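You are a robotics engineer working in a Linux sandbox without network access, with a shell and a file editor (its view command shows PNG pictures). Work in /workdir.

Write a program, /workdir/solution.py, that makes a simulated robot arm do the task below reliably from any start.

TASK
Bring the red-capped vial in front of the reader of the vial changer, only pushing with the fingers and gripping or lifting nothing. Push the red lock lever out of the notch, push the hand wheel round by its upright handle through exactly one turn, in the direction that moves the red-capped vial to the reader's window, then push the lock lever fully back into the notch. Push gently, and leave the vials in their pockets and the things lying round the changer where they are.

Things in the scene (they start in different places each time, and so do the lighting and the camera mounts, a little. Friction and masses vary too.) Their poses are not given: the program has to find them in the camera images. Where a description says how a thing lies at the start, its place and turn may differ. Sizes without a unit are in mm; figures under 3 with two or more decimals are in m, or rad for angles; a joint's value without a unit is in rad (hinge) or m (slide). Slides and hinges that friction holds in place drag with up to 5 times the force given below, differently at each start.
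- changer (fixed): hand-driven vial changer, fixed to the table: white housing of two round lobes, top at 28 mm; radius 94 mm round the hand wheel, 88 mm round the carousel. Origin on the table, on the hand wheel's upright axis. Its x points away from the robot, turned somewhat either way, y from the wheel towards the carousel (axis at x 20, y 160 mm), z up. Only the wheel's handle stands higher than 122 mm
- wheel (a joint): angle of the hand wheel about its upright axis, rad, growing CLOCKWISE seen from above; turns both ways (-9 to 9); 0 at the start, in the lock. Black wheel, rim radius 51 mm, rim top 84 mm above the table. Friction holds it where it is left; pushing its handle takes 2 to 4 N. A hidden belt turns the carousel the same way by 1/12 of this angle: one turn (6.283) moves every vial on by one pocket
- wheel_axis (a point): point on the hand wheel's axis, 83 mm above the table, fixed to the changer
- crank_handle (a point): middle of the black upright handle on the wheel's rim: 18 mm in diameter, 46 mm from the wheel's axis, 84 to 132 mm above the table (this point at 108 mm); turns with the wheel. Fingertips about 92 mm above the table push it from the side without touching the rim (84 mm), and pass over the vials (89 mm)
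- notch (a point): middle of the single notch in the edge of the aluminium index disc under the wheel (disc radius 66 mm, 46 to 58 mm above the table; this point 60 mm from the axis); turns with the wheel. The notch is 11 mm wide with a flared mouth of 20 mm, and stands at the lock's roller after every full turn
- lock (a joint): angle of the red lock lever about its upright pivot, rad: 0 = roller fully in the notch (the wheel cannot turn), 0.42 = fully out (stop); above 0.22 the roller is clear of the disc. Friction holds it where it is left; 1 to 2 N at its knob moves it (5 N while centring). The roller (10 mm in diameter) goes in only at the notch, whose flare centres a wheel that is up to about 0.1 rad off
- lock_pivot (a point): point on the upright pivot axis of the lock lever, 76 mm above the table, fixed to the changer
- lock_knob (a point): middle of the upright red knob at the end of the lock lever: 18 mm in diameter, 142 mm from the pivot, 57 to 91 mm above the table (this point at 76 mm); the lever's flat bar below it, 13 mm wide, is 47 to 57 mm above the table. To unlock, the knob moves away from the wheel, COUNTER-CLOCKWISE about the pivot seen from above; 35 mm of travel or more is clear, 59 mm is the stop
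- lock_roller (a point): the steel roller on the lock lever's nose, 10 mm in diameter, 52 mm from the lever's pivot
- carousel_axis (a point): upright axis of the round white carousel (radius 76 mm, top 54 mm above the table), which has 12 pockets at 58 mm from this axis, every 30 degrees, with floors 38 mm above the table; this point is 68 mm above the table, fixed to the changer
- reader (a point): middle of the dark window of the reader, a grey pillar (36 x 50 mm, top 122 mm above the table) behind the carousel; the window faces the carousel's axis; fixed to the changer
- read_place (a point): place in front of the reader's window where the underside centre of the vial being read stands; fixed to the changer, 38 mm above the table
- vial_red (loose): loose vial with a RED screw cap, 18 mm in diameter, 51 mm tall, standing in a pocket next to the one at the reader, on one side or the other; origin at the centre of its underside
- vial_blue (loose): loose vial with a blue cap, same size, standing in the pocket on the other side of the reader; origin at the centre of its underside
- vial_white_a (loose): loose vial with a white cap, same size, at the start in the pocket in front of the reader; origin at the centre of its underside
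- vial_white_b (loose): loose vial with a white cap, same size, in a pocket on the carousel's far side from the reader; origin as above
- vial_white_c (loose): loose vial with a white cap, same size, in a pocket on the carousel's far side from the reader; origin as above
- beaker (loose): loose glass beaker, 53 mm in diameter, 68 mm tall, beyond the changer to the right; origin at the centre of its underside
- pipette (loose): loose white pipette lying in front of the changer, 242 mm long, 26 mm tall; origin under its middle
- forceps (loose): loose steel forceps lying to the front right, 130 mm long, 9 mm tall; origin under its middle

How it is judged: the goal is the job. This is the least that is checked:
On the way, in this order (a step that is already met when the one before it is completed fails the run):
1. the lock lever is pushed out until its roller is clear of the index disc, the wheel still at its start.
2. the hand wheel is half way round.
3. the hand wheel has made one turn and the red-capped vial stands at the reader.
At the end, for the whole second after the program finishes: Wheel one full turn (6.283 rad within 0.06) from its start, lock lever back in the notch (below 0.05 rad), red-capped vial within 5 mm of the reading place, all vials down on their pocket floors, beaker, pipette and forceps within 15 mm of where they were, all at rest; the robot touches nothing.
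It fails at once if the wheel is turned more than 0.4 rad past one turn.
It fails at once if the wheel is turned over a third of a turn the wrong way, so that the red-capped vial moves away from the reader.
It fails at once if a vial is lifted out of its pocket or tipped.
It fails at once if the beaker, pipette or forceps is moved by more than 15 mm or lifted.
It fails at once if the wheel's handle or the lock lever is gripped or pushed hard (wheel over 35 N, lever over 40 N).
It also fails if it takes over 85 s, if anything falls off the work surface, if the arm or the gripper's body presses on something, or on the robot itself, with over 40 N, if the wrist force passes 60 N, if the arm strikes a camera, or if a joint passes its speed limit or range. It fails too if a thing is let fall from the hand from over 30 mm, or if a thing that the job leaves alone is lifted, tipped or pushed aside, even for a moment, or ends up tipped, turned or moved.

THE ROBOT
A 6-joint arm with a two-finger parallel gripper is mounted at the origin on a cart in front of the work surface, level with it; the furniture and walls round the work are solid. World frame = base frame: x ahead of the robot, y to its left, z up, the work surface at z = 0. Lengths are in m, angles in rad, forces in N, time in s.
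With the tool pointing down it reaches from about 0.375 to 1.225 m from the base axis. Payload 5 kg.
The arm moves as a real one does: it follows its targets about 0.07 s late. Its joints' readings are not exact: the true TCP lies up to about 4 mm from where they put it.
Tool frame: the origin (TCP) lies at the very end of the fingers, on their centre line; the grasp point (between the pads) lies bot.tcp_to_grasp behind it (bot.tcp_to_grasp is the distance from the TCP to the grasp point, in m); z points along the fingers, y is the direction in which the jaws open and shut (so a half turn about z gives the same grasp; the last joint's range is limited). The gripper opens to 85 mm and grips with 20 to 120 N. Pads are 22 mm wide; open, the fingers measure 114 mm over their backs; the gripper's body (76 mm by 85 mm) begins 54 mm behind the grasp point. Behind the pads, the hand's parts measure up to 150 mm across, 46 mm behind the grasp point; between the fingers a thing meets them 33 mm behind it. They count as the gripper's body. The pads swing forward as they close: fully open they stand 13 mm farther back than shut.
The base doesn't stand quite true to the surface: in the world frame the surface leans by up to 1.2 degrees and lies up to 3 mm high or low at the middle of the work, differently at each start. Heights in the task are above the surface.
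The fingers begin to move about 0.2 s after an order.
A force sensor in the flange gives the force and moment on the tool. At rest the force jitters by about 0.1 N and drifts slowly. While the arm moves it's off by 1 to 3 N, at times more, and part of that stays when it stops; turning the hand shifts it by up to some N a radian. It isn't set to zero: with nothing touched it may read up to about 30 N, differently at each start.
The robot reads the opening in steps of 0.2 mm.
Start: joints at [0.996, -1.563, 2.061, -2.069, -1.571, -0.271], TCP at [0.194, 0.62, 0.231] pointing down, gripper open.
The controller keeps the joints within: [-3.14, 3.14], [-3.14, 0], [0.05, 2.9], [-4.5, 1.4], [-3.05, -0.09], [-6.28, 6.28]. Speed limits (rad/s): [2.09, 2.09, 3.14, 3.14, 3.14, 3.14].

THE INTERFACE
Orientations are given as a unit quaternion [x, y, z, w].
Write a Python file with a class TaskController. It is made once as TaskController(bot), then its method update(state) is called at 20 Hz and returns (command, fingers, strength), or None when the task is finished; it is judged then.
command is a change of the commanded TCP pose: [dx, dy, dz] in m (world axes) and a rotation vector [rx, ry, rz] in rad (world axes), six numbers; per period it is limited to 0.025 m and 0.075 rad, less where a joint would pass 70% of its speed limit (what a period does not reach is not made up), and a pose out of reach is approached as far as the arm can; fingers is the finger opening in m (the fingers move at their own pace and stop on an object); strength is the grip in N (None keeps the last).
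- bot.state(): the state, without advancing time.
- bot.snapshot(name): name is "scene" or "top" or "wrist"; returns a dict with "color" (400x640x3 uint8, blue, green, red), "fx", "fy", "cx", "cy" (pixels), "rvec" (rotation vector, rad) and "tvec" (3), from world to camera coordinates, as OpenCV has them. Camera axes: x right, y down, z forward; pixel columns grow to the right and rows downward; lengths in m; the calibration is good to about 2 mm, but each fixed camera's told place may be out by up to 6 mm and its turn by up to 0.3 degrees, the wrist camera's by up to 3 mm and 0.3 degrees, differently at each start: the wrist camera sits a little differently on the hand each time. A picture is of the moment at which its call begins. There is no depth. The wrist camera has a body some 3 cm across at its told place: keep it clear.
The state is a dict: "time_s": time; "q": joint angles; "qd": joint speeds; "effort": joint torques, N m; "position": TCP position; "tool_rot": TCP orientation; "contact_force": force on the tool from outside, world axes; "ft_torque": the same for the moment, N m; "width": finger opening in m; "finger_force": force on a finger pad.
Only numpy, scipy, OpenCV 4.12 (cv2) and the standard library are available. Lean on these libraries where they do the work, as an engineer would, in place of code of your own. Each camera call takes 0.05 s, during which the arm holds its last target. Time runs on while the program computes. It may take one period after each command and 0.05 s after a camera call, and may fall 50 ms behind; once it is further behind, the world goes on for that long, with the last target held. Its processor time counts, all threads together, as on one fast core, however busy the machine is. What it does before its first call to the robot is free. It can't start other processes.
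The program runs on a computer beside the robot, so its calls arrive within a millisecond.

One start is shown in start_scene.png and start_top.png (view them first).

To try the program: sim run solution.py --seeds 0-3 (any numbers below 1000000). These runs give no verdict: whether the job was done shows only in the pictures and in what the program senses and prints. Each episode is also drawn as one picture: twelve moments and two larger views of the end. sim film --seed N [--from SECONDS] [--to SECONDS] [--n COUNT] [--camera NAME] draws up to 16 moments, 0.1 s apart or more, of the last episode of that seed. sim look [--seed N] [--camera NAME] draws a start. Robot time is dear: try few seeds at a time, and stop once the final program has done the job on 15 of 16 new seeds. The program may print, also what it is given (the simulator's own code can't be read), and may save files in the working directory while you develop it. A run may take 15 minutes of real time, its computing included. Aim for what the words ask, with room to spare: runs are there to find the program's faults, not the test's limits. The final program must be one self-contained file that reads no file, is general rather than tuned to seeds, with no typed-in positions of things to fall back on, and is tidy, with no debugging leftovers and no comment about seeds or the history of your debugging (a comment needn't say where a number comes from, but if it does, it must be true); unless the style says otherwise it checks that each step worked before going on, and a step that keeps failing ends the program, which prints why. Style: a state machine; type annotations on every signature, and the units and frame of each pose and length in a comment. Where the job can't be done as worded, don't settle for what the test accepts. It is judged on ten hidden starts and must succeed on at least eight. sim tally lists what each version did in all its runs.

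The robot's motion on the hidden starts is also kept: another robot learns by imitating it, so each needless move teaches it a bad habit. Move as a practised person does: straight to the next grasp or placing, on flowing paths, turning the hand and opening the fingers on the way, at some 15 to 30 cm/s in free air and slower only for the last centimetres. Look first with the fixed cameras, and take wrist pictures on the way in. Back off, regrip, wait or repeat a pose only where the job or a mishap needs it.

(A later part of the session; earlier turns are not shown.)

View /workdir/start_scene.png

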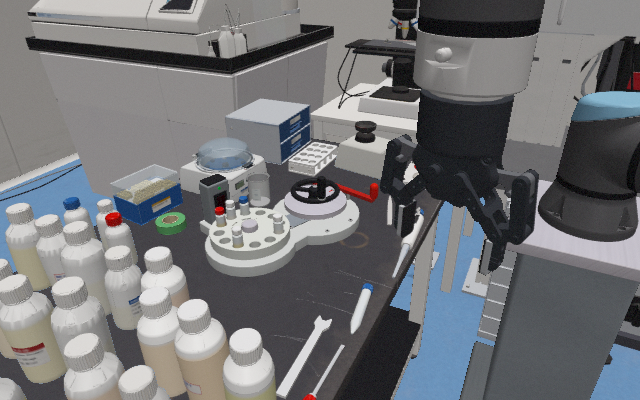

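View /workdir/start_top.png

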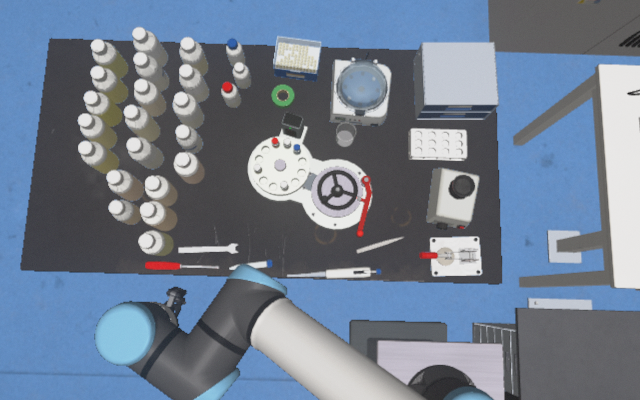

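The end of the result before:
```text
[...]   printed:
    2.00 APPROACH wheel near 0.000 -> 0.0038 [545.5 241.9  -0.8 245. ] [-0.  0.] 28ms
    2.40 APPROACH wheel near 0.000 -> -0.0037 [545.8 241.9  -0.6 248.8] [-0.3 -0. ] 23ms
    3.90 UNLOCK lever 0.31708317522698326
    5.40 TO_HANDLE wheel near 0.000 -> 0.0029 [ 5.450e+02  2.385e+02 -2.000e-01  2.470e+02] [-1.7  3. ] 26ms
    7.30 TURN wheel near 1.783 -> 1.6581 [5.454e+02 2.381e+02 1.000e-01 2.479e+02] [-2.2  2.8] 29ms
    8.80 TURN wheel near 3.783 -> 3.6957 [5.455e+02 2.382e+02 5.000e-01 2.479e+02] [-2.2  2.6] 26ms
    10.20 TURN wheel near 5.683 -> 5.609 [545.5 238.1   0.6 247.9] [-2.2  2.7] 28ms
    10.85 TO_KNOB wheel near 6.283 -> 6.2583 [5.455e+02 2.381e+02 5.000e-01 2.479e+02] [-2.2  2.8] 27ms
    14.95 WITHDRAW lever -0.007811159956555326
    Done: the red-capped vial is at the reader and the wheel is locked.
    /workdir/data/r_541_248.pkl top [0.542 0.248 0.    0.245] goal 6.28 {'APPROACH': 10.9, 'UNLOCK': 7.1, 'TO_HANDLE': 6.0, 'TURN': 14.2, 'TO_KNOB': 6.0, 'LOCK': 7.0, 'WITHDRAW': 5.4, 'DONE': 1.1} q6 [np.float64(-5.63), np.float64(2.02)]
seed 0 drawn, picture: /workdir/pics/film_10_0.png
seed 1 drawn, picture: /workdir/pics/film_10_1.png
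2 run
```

```bash
cd /workdir; python -c "import matplotlib" ; cat > lg.py <<'E'
import pickle,sys,numpy as np
from scipy.spatial.transform import Rotation as Ro
d=pickle.load(open(sys.argv[1],'rb'));L=d['log'];pr=None
for i,l in enumerate(L):
    R=Ro.from_quat(l['tool_rot']).as_matrix()
    v=0 if pr is None else np.linalg.norm(l['position']-pr['position'])/(l['time_s']-pr['time_s']);pr=l
    if l['S'] in sys.argv[2:] or (len(sys.argv)==2 and (i%3==0 or l['S'] in('LOCK',))):
        print(f"{l['time_s']:.2f} {l['S']:9s}",(l['pose']*[1e3,1e3,1e3,57.3]).round(1),f"v{v*100:.1f}",'F',(R.T@l['F']).round(1),'err',(R.T@(l['sent'][:3]-l['position'])*1e3).round(1),l['width'],round(l['finger_force'],1))
E
python lg.py data/r_541_248.pkl; python lg.py data/r_522_251.pkl LOCK WITHDRAW
```

View /workdir/pics/film_10_1.png

```text
0.00 APPROACH  [-246.6  444.3  231.2   58.3] v0.0 F [0. 0. 0.] err [-0.6  0.7  0.1] 0.08532000000000001 0.0
0.20 APPROACH  [-242.7  431.9  229.1   55.3] v4.2 F [ 0.9 -1.  -0.1] err [-7.1  8.3  1.8] 0.08532000000000001 0.0
0.35 APPROACH  [-234.2  404.6  224.5   48.5] v14.7 F [ 0.8 -1.8 -0.9] err [-13.7  18.5   3.7] 0.07326 0.0
0.50 APPROACH  [-222.   365.8  218.    38.8] v25.1 F [ 0.8 -2.2 -1.2] err [-15.4  27.6   5.1] 0.051660000000000005 0.0
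0.65 APPROACH  [-209.5  326.2  211.4   29. ] v28.1 F [-1.  -1.3  1.2] err [-10.6  30.2   5.1] 0.02826 0.0
0.80 APPROACH  [-197.1  286.6  204.7   19.1] v28.1 F [-2.8 -1.1 -0.2] err [-5.2 31.5  5.2] 0.00468 0.0
0.95 APPROACH  [-184.6  246.9  198.1    9.3] v28.1 F [-2.8 -1.3 -0. ] err [ 0.2 31.9  5.2] 0.0 0.0
1.10 APPROACH  [-172.2  207.3  191.4   -0.6] v28.0 F [-5.2 -1.8  0.1] err [ 5.7 31.4  5.2] 0.0 0.0
1.25 APPROACH  [-159.7  167.7  184.8  -10.4] v28.0 F [-4.7 -0.9 -0.4] err [11.  30.   5.1] 0.0 0.0
1.40 APPROACH  [-147.3  128.1  178.2  -20.3] v28.0 F [-4.8 -0.9  0.3] err [16.  27.7  5.2] 0.0 0.0
1.55 APPROACH  [-134.8   88.4  171.5  -30.1] v28.0 F [-6.3 -0.7 -0.3] err [20.5 24.6  5.2] 0.0 0.0
1.70 APPROACH  [-122.9   50.3  165.1  -39.6] v28.0 F [-7.6  1.6  0.4] err [23.1 19.7  4.9] 0.0 0.0
1.85 APPROACH  [-113.6   20.7  158.6  -47. ] v23.1 F [-6.8  0.6 -2.5] err [20.2 12.4  5.2] 0.0 0.0
2.00 APPROACH  [-106.3   -3.3  149.3  -53.3] v18.8 F [-7.3  1.8 -0. ] err [19.4  9.1  7.7] 0.0 0.0
2.20 APPROACH  [-101.   -21.   137.6  -58.5] v18.4 F [-6.7  1.5  0.6] err [15.2  5.5  9.5] 0.0 0.0
2.35 APPROACH  [-97.6 -33.3 122.7 -63.1] v14.6 F [-7.1  2.6 -0.7] err [ 9.8  2.8 11.8] 0.0 0.0
2.55 APPROACH  [-96.  -40.6 102.1 -68.2] v9.4 F [-7.7  2.9 -1.2] err [ 5.1  1.4 16. ] 0.0 0.0
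2.70 APPROACH  [-94.8 -47.4  81.4 -73.4] v16.5 F [-7.   4.2 -0.7] err [ 5.1  1.1 15.4] 0.0 0.0
2.85 APPROACH  [-93.7 -53.8  69.6 -76.5] v11.2 F [-7.1  3.7 -0. ] err [5.1 0.4 8.5] 0.0 0.0
3.00 APPROACH  [-92.4 -61.3  67.  -78.5] v6.7 F [-0.5  0.5  0.5] err [5.8 0.1 1.2] 0.0 0.0
3.15 APPROACH  [-91.3 -67.2  67.  -79.9] v4.4 F [-0.4 -0.9 -0.3] err [ 4.7  0.  -0.1] 0.0 0.0
3.30 UNLOCK    [-90.5 -78.   67.  -75.6] v5.3 F [-7.  -0.6 -0.2] err [ 8.6  1.  -0. ] 0.0 2.1
3.45 UNLOCK    [-88.7 -89.9  67.  -70.8] v8.0 F [-5.2  2.3 -3.5] err [ 9.5  0.9 -0.2] 0.0 2.3
3.60 UNLOCK    [ -85.9 -101.5   67.   -66. ] v7.9 F [-4.3  3.6 -1.3] err [ 9.6  0.7 -0.2] 0.0 2.3
3.75 UNLOCK    [ -82.1 -112.8   67.   -61.2] v8.0 F [-3.6  2.7 -1.1] err [ 9.6  0.7 -0.3] 0.0 2.3
3.90 TO_HANDLE [ -81.3 -115.2   67.   -60.1] v5.9 F [-3.4  4.9 -0.3] err [ 1.5 -0.1 -0.4] 0.0 2.3
4.10 TO_HANDLE [ -84.8 -109.2   69.5  -61.9] v3.4 F [1.3 0.7 0.7] err [-5.2  0.  -2.5] 0.0 0.0
4.25 TO_HANDLE [ -85.8 -107.4   87.4  -65.9] v7.7 F [1.3 1.1 2.1] err [ -1.1  -0.2 -14.9] 0.0 0.0
4.40 TO_HANDLE [ -83.1 -100.5  104.7  -70.1] v13.5 F [ 1.2  0.8 -1.2] err [ -4.6  -4.6 -13.2] 0.0 0.0
4.55 TO_HANDLE [-75.4 -81.  118.1 -75.6] v14.4 F [ 2.  -0.5 -0.8] err [-12.9 -10.8 -10. ] 0.0 0.0
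4.70 TO_HANDLE [-62.9 -49.7 132.6 -83.8] v20.3 F [2.8 0.4 1.4] err [-22.2 -15.1 -11.5] 0.0 0.0
4.85 TO_HANDLE [-49.8 -16.8 144.3 -92. ] v26.7 F [-0.5 -1.6 -0.9] err [-24.4 -11.7  -8.3] 0.0 0.0
5.00 TO_HANDLE [ -36.    17.8  147.  -100.3] v25.9 F [-0.2  0.2 -1.6] err [-26.8  -8.3  -1.3] 0.0 0.0
5.15 TO_HANDLE [ -26.7   41.2  145.3 -105.9] v20.7 F [-1.9 -1.2 -0.8] err [-18.3  -3.1   1.9] 0.0 0.0
5.30 TO_HANDLE [ -21.7   53.8  135.1 -109.8] v13.3 F [-2.  -1.  -1.2] err [-9.5 -0.6  8.6] 0.0 0.0
5.50 TO_HANDLE [ -21.    55.6  116.9 -113.9] v7.8 F [-2.6 -1.  -2.2] err [ 1.5  0.  12.1] 0.0 0.0
5.65 TO_HANDLE [ -23.    52.2  104.2 -116.8] v11.2 F [-3.5 -1.7  1.1] err [4.2 0.4 9.2] 0.0 0.0
5.80 TO_HANDLE [ -26.8   45.6  102.  -118.7] v6.8 F [ 0.2 -0.5  0. ] err [6.  0.2 1. ] 0.0 0.0
5.95 TO_HANDLE [ -29.8   40.3  102.  -120. ] v4.4 F [ 0.   0.5 -0.3] err [ 4.7  0.  -0.1] 0.0 0.0
6.10 TURN      [ -37.1   33.8  102.  -108.9] v4.9 F [-4.7  1.2 -0.4] err [7.4 2.6 0. ] -0.0 1.9
6.25 TURN      [-43.2  25.5 102.  -97. ] v7.0 F [-3.   0.8 -1.7] err [7.7 2.6 0. ] -0.0 1.4
6.40 TURN      [-47.5  16.  102.  -85.1] v6.9 F [-2.5  1.9 -2.2] err [7.7 2.6 0. ] -0.0 1.5
6.55 TURN      [-49.8   5.9 102.  -73.3] v6.9 F [-2.5  3.8 -3.1] err [ 7.7  2.5 -0. ] -0.0 1.6
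6.70 TURN      [-50.   -4.5 102.  -61.4] v6.9 F [-0.7  7.9 -3. ] err [ 7.8  2.5 -0.1] -0.0 1.7
6.85 TURN      [-48.  -14.7 102.  -49.5] v6.9 F [-1.9  6.6 -1.1] err [ 7.9  2.4 -0.2] -0.0 1.7
7.00 TURN      [-43.9 -24.2 102.  -37.6] v6.9 F [-2.   8.5 -0.7] err [ 8.   2.4 -0.3] -0.0 1.7
7.15 TURN      [-38.  -32.7 102.  -25.7] v6.9 F [-3.   7.9 -0.1] err [ 8.   2.4 -0.4] -0.0 1.7
7.30 TURN      [-30.4 -39.9 102.  -13.9] v6.9 F [-3.  10.9  1.3] err [ 8.2  2.6 -0.5] -0.0 1.7
7.50 TURN      [-21.6 -45.3 102.   -2. ] v6.6 F [-3.8  9.8  0.7] err [ 8.2  2.7 -0.5] 0.0 1.6
7.65 TURN      [-11.8 -48.7 102.    9.8] v7.0 F [-5.  10.3  1.7] err [ 8.1  2.7 -0.5] 0.0 1.5
7.80 TURN      [ -1.6 -50.1 102.   21.7] v7.0 F [-6.4 10.   0.2] err [ 8.   2.8 -0.4] 0.0 1.6
7.95 TURN      [  8.8 -49.4 102.   33.6] v7.0 F [-5.6 10.6  1.1] err [ 7.9  2.8 -0.3] 0.0 1.5
8.10 TURN      [ 18.7 -46.5 102.   45.4] v7.0 F [-8.   9.5  1. ] err [ 7.9  2.7 -0.3] 0.0 1.6
8.25 TURN      [ 27.9 -41.7 102.   57.3] v7.0 F [-8.9  8.8  1.8] err [ 7.8  2.7 -0.2] 0.0 1.6
8.40 TURN      [ 35.8 -35.1 102.   69.1] v7.0 F [-9.3 10.   1. ] err [ 7.8  2.7 -0.2] 0.0 1.6
8.55 TURN      [ 42.3 -27.  102.   81. ] v6.9 F [-9.6  8.3  1.2] err [ 7.8  2.6 -0.1] 0.0 1.6
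8.70 TURN      [ 46.9 -17.7 102.   92.8] v6.9 F [-10.9   7.8   2. ] err [ 7.8  2.6 -0. ] 0.0 1.6
8.90 TURN      [ 49.6  -7.5 102.  104.9] v4.8 F [-12.5   5.5   0.9] err [ 6.7  2.3 -0.2] 0.0 1.6
9.05 TURN      [ 50.1   3.  102.  116.9] v7.0 F [-11.9   5.9   2.3] err [ 7.9  2.7 -0.1] 0.0 1.5
9.20 TURN      [ 48.3  13.4 102.  129. ] v7.1 F [-11.2   3.8   0.8] err [ 7.9  2.7 -0.1] 0.0 1.4
9.35 TURN      [ 44.4  23.3 102.  141.1] v7.0 F [-10.6  -0.4   0.1] err [ 7.8  2.8 -0. ] -0.0 1.3
9.50 TURN      [ 38.6  32.1 102.  153.2] v7.0 F [-9.7 -1.4 -0.3] err [7.9 2.8 0. ] -0.0 1.2
9.65 TURN      [ 31.   39.4 102.  165.3] v7.0 F [-9.8 -2.6 -1.1] err [7.9 2.8 0.1] -0.0 1.2
9.80 TURN      [ 22.1  45.  102.  177.4] v7.0 F [-8.4 -3.4 -2.9] err [8.  2.8 0.2] -0.0 1.2
9.95 TURN      [ 12.1  48.7 102.  189.5] v7.0 F [-7.4 -3.1 -1. ] err [8.  2.8 0.2] -0.0 1.2
10.10 TURN      [  1.7  50.1 102.  201.6] v7.0 F [-7.4 -3.8 -1.1] err [8.  2.9 0.2] 0.0 1.2
10.30 TURN      [ -9.   49.3 102.  213.9] v4.9 F [-6.7 -4.3 -1.6] err [6.9 2.5 0.2] 0.0 1.3
10.45 TURN      [-19.3  46.3 102.  226.2] v7.1 F [-4.8 -2.4 -2.9] err [8.1 2.9 0.2] 0.0 1.3
10.60 TURN      [-28.   41.6 102.  237.5] v7.1 F [-3.9 -4.  -1.5] err [7.3 2.8 0.3] 0.0 1.2
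10.75 TO_KNOB   [-27.   44.  102.  239.2] v3.2 F [-0.9 -1.5 -1.3] err [-2.8  0.4  0.2] 0.0 0.8
10.95 TO_KNOB   [-24.1  48.8 109.  241.2] v3.4 F [ 0.7 -0.4 -0. ] err [-2.9 -0.1 -6.4] 0.0 0.0
11.10 TO_KNOB   [-23.6  49.2 129.5 245.2] v11.2 F [0.7 0.2 0.4] err [ -0.3  -0.4 -16.4] 0.0 0.0
11.25 TO_KNOB   [-25.   39.8 142.9 248.5] v12.4 F [-0.6 -0.2 -1.5] err [ 7.8 -2.  -9.7] 0.0 0.0
11.40 TO_KNOB   [-28.1  18.7 147.  252.7] v12.2 F [ 0.1  0.1 -0.5] err [16.8 -3.4 -2.3] 0.0 0.0
11.55 TO_KNOB   [-33.4 -16.5 145.2 259.7] v19.4 F [ 0.2  0.9 -2.1] err [28.2 -3.5  1.9] 0.0 0.0
11.70 TO_KNOB   [-39.4 -56.9 136.1 267.8] v27.4 F [ 1.2  1.9 -0.3] err [31.4  0.2  7.6] 0.0 0.0
11.85 TO_KNOB   [-45.3 -96.8 124.7 275.9] v28.0 F [ 1.3  2.6 -2.4] err [30.7  4.6  8.9] 0.0 0.0
12.00 TO_KNOB   [ -50.7 -133.1  114.4  283.3] v27.7 F [ 4.1  1.6 -0. ] err [26.3  7.7  7.7] 0.0 0.0
12.20 TO_KNOB   [ -53.9 -155.   103.7  288.1] v13.4 F [ 1.1  2.4 -2.2] err [14.1  6.1  8.4] 0.0 0.0
12.35 TO_KNOB   [ -55.1 -162.7   87.6  291.7] v13.0 F [ 3.7  3.3 -1. ] err [ 4.5  2.5 12.9] 0.0 0.0
12.50 TO_KNOB   [ -56.1 -160.8   72.2  294.8] v12.1 F [ 2.4  4.1 -1.8] err [-2.   0.2 11.4] 0.0 0.0
12.65 TO_KNOB   [ -59.6 -154.2   67.   296.7] v7.8 F [ 0.3 -0.1  0.3] err [-5.9  0.2  3.1] 0.0 0.0
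12.80 TO_KNOB   [ -62.6 -148.6   67.   297.9] v4.9 F [0.3 0.1 0.6] err [-4.7 -0.  -0.2] 0.0 0.0
12.90 LOCK      [ -65.3 -144.5   67.   297.1] v4.0 F [ 0.8 -0.8  0.5] err [-5.4  0.4 -0.1] 0.0 0.0
12.95 LOCK      [ -67.5 -141.3   67.   295.6] v4.0 F [4.1 0.1 1. ] err [-7.3  0.8 -0. ] 0.0 2.1
13.00 LOCK      [ -69.7 -137.9   67.   294. ] v4.8 F [6.2 2.1 2.4] err [-8.9  1.   0.1] 0.0 2.2
13.05 LOCK      [ -71.7 -134.5   67.   292.4] v7.0 F [4.3 2.  1.7] err [-9.4  1.   0.1] 0.0 2.2
13.10 LOCK      [ -73.7 -131.    67.   290.8] v7.8 F [4.  2.  1.2] err [-9.5  1.   0.1] 0.0 2.2
13.15 LOCK      [ -75.6 -127.5   67.   289.2] v8.0 F [4.  2.3 0.2] err [-9.5  1.   0.1] 0.0 2.3
13.20 LOCK      [ -77.3 -123.9   67.   287.6] v8.0 F [ 4.4  3.  -0.6] err [-9.5  1.   0.1] 0.0 2.3
13.25 LOCK      [ -78.9 -120.5   67.   286.1] v8.0 F [ 4.2  1.8 -0.8] err [-9.3  1.   0.1] 0.0 2.3
13.30 LOCK      [ -80.2 -117.7   67.   284.8] v7.9 F [ 3.7  2.8 -1.4] err [-8.4  0.9  0.1] 0.0 2.3
13.35 LOCK      [ -81.1 -115.4   67.   283.9] v7.6 F [ 4.3  3.  -1.3] err [-7.   0.8  0.1] 0.0 2.3
13.40 LOCK      [ -81.8 -113.7   67.   283.1] v6.6 F [ 4.   3.5 -1.6] err [-5.6  0.6  0.1] 0.0 2.3
13.45 LOCK      [ -82.3 -112.3   67.   282.5] v5.3 F [ 4.5  4.  -2.2] err [-4.5  0.5  0.1] 0.0 2.5
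13.50 LOCK      [ -82.7 -111.2   67.   282.1] v4.1 F [ 3.8  4.  -2.2] err [-3.6  0.4  0.1] 0.0 2.5
13.55 LOCK      [ -83.  -110.3   67.   281.7] v3.3 F [ 3.9  3.3 -2. ] err [-2.9  0.3  0.1] 0.0 2.4
13.60 LOCK      [ -83.3 -109.6   67.   281.4] v2.6 F [ 4.2  3.3 -1.8] err [-2.3  0.2  0.1] 0.0 2.4
13.65 LOCK      [ -83.5 -109.1   67.   281.2] v2.0 F [ 4.   3.  -1.8] err [-1.9  0.2  0.1] 0.0 2.4
13.70 LOCK      [ -83.6 -108.6   67.   281. ] v1.6 F [ 3.8  3.3 -1.2] err [-1.6  0.2  0.1] 0.0 2.3
13.75 LOCK      [ -83.7 -108.2   67.   280.8] v1.2 F [ 3.9  3.1 -2.1] err [-1.4  0.1  0.1] 0.0 2.3
13.80 LOCK      [ -83.9 -107.8   67.   280.6] v1.0 F [ 4.   2.8 -1.6] err [-1.3  0.1  0.1] 0.0 2.3
13.85 LOCK      [ -84.  -107.5   67.   280.5] v0.9 F [ 3.6  2.9 -1.3] err [-1.3  0.1  0.1] 0.0 2.3
13.90 LOCK      [ -84.1 -107.1   67.   280.3] v0.8 F [ 3.5  3.1 -1.8] err [-1.3  0.1  0.1] 0.0 2.3
13.95 LOCK      [ -84.3 -106.7   67.   280.2] v0.8 F [ 3.6  3.5 -2. ] err [-1.3  0.1  0.1] 0.0 2.3
14.00 LOCK      [ -84.4 -106.3   67.   280. ] v0.8 F [ 3.8  3.1 -2.3] err [-1.3  0.1  0.1] 0.0 2.3
14.05 LOCK      [ -84.5 -105.9   67.   279.8] v0.8 F [ 3.8  2.8 -2.1] err [-1.3  0.1  0.1] 0.0 2.3
14.10 LOCK      [ -84.6 -105.5   67.   279.7] v0.8 F [ 3.2  3.3 -2.2] err [-1.3  0.1  0.1] 0.0 2.3
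14.15 LOCK      [ -84.8 -105.1   67.   279.5] v0.8 F [ 3.9  2.8 -2.2] err [-1.3  0.1  0.1] 0.0 2.3
14.20 LOCK      [ -84.9 -104.7   67.   279.3] v0.8 F [ 3.7  2.7 -2.4] err [-1.2  0.1  0.1] 0.0 2.3
14.25 LOCK      [ -84.9 -104.5   67.   279.3] v0.8 F [ 3.7  3.2 -2.8] err [-1.   0.1  0.1] 0.0 2.3
14.30 WITHDRAW  [ -84.8 -105.4   67.   279.3] v0.7 F [ 3.6  3.2 -2.4] err [0.3 0.  0.1] 0.0 2.3
14.45 WITHDRAW  [ -83.6 -112.9   69.1  279.3] v3.6 F [-2.8  0.3  0.9] err [ 5.7 -0.  -2.1] 0.0 0.0
14.60 WITHDRAW  [ -83.3 -114.4   86.4  279.3] v6.9 F [-1.2 -0.9  2.7] err [  0.9  -0.2 -14.5] 0.0 0.0
14.75 WITHDRAW  [ -83.3 -114.4  109.2  279.3] v16.6 F [-0.9 -0.7  1.5] err [  0.   -0.2 -17. ] 0.0 0.0
14.90 WITHDRAW  [ -83.3 -114.4  117.   279.3] v10.0 F [-1.2 -0.4 -0.2] err [-0.1  0.3 -4.8] 0.0 0.0
11.55 LOCK      [ -61.9 -149.1   67.  -240.6] v4.1 F [-0.1  0.1 -0.3] err [ 5.5 -0.4 -0.1] 0.0 0.0
11.60 LOCK      [ -64.4 -145.8   67.  -242.3] v4.2 F [-0.6 -0.5 -0.4] err [ 7.5 -0.8 -0. ] 0.0 0.0
11.65 LOCK      [ -66.7 -142.5   67.  -243.9] v5.1 F [-5.3 -1.1  0.4] err [ 9.  -1.1  0.1] 0.0 2.0
11.70 LOCK      [ -68.9 -139.1   67.  -245.5] v7.1 F [-5.1 -2.1  0.4] err [ 9.6 -1.1  0.1] 0.0 2.0
11.75 LOCK      [ -71.1 -135.6   67.  -247.2] v8.0 F [-5.6 -2.1 -0.6] err [ 9.6 -1.1  0.1] 0.0 2.1
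11.80 LOCK      [ -73.1 -132.    67.  -248.8] v8.2 F [-4.4 -1.8 -1.4] err [ 9.7 -1.1  0.1] 0.0 2.1
11.85 LOCK      [ -75.1 -128.5   67.  -250.4] v8.2 F [-4.9 -3.  -2.3] err [ 9.6 -1.   0.1] 0.0 2.1
11.90 LOCK      [ -76.9 -124.8   67.  -252.1] v8.2 F [-5.2 -2.  -2.2] err [ 9.6 -1.   0.1] 0.0 2.1
11.95 LOCK      [ -78.6 -121.2   67.  -253.7] v8.2 F [-5.5 -1.3 -2.2] err [ 9.6 -1.   0.1] 0.0 2.1
12.00 LOCK      [ -79.9 -118.2   67.  -255. ] v8.2 F [-5.  -2.  -2.5] err [ 8.8 -1.   0.1] 0.0 2.1
12.05 LOCK      [ -80.9 -115.8   67.  -256. ] v7.9 F [-3.6 -2.  -2.6] err [ 7.4 -0.9  0.1] 0.0 2.1
12.10 LOCK      [ -81.7 -113.9   67.  -256.8] v7.0 F [-3.9 -1.7 -3.2] err [ 5.9 -0.7  0.1] 0.0 2.1
12.15 LOCK      [ -82.2 -112.4   67.  -257.4] v5.7 F [-4.1 -0.4 -3.4] err [ 4.7 -0.6  0.1] 0.0 2.0
12.20 LOCK      [ -82.7 -111.3   67.  -257.9] v4.5 F [-4.  -1.  -4.3] err [ 3.7 -0.5  0.1] 0.0 2.0
12.25 LOCK      [ -83.  -110.3   67.  -258.3] v3.5 F [-3.1 -0.8 -3.9] err [ 2.9 -0.4  0.1] 0.0 2.0
12.30 LOCK      [ -83.3 -109.6   67.  -258.6] v2.7 F [-3.2 -1.1 -3.3] err [ 2.3 -0.3  0.1] 0.0 2.0
12.35 LOCK      [ -83.5 -109.1   67.  -258.9] v2.1 F [-3.5 -0.4 -3.6] err [ 1.9 -0.3  0.1] 0.0 2.0
12.40 LOCK      [ -83.6 -108.6   67.  -259.1] v1.7 F [-3.5 -1.3 -3.6] err [ 1.5 -0.2  0.1] 0.0 2.0
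12.45 LOCK      [ -83.7 -108.2   67.  -259.2] v1.3 F [-3.7 -1.2 -4.1] err [ 1.3 -0.2  0.1] 0.0 2.0
12.50 LOCK      [ -83.9 -107.8   67.  -259.4] v1.0 F [-3.7 -0.1 -3.9] err [ 1.2 -0.2  0.1] 0.0 2.0
12.55 LOCK      [ -84.  -107.5   67.  -259.6] v0.9 F [-3.7 -0.5 -4.2] err [ 1.2 -0.2  0.1] 0.0 2.0
12.60 LOCK      [ -84.1 -107.1   67.  -259.7] v0.8 F [-3.7  0.2 -3.9] err [ 1.2 -0.2  0.1] 0.0 2.0
12.65 LOCK      [ -84.3 -106.7   67.  -259.9] v0.8 F [-3.7 -0.3 -4.1] err [ 1.2 -0.2  0.1] 0.0 2.0
12.70 LOCK      [ -84.4 -106.3   67.  -260.1] v0.8 F [-3.9 -0.4 -3.8] err [ 1.2 -0.2  0.1] 0.0 2.0
12.75 LOCK      [ -84.5 -105.9   67.  -260.2] v0.8 F [-3.8 -0.8 -4.1] err [ 1.2 -0.2  0.1] 0.0 2.0
12.80 LOCK      [ -84.6 -105.5   67.  -260.4] v0.8 F [-3.3 -0.2 -4. ] err [ 1.2 -0.2  0.1] 0.0 2.0
12.85 LOCK      [ -84.8 -105.1   67.  -260.5] v0.8 F [-3.7 -0.7 -4.1] err [ 1.2 -0.2  0.1] 0.0 2.0
12.90 LOCK      [ -84.9 -104.7   67.  -260.7] v0.8 F [-3.6 -0.2 -3.8] err [ 1.1 -0.2  0.1] 0.0 2.0
12.95 LOCK      [ -84.9 -104.5   67.  -260.8] v0.8 F [-4.  -0.6 -3.9] err [ 0.9 -0.2  0.1] 0.0 2.0
13.00 WITHDRAW  [ -84.8 -105.4   67.  -260.8] v0.7 F [-4.  -0.2 -3.9] err [-0.4 -0.1  0.1] 0.0 2.0
13.05 WITHDRAW  [ -84.4 -108.    67.  -260.8] v0.2 F [-3.2  0.1 -3.8] err [-3.  -0.1  0.1] 0.0 1.8
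13.10 WITHDRAW  [ -83.9 -111.    67.3 -260.8] v1.1 F [1.6 2.4 0.1] err [-5.5 -0.1 -0.2] 0.0 0.0
13.15 WITHDRAW  [ -83.6 -112.9   69.1 -260.8] v3.7 F [ 0.9  2.6 -0. ] err [-5.7  0.  -2.1] 0.0 0.0
13.20 WITHDRAW  [ -83.4 -114.2   73.  -260.8] v5.2 F [0.8 2.  0. ] err [-4.3  0.1 -5.6] 0.0 0.0
13.25 WITHDRAW  [ -83.3 -114.4   78.8 -260.8] v5.3 F [0.6 1.9 1.2] err [ -2.3   0.2 -10.1] 0.0 0.0
13.30 WITHDRAW  [ -83.3 -114.4   86.4 -260.8] v6.9 F [-0.1  2.2  2.2] err [ -0.8   0.2 -14.5] 0.0 0.0
13.35 WITHDRAW  [ -83.3 -114.4   95.3 -260.8] v10.3 F [0.4 2.6 1. ] err [ -0.2   0.3 -18.4] 0.0 0.0
13.40 WITHDRAW  [ -83.3 -114.4  103.1 -260.8] v13.9 F [0.8 2.  1.3] err [ -0.    0.3 -19.2] 0.0 0.0
13.45 WITHDRAW  [ -83.3 -114.4  109.2 -260.8] v16.6 F [ 1.7  1.8 -1.2] err [  0.    0.2 -17. ] 0.0 0.0
13.50 WITHDRAW  [ -83.3 -114.4  113.5 -260.8] v16.3 F [ 1.3  1.9 -0.7] err [  0.   -0.  -13.2] 0.0 0.0
13.55 WITHDRAW  [ -83.3 -114.4  116.1 -260.8] v13.6 F [ 1.3  2.  -0.9] err [ 0.1 -0.2 -8.9] 0.0 0.0
13.60 WITHDRAW  [ -83.3 -114.4  117.  -260.8] v10.0 F [ 0.8  1.9 -0.7] err [ 0.1 -0.3 -4.8] 0.0 0.0
Traceback (most recent call last):
  File "<string>", line 1, in <module>
    import matplotlib
ModuleNotFoundError: No module named 'matplotlib'
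```

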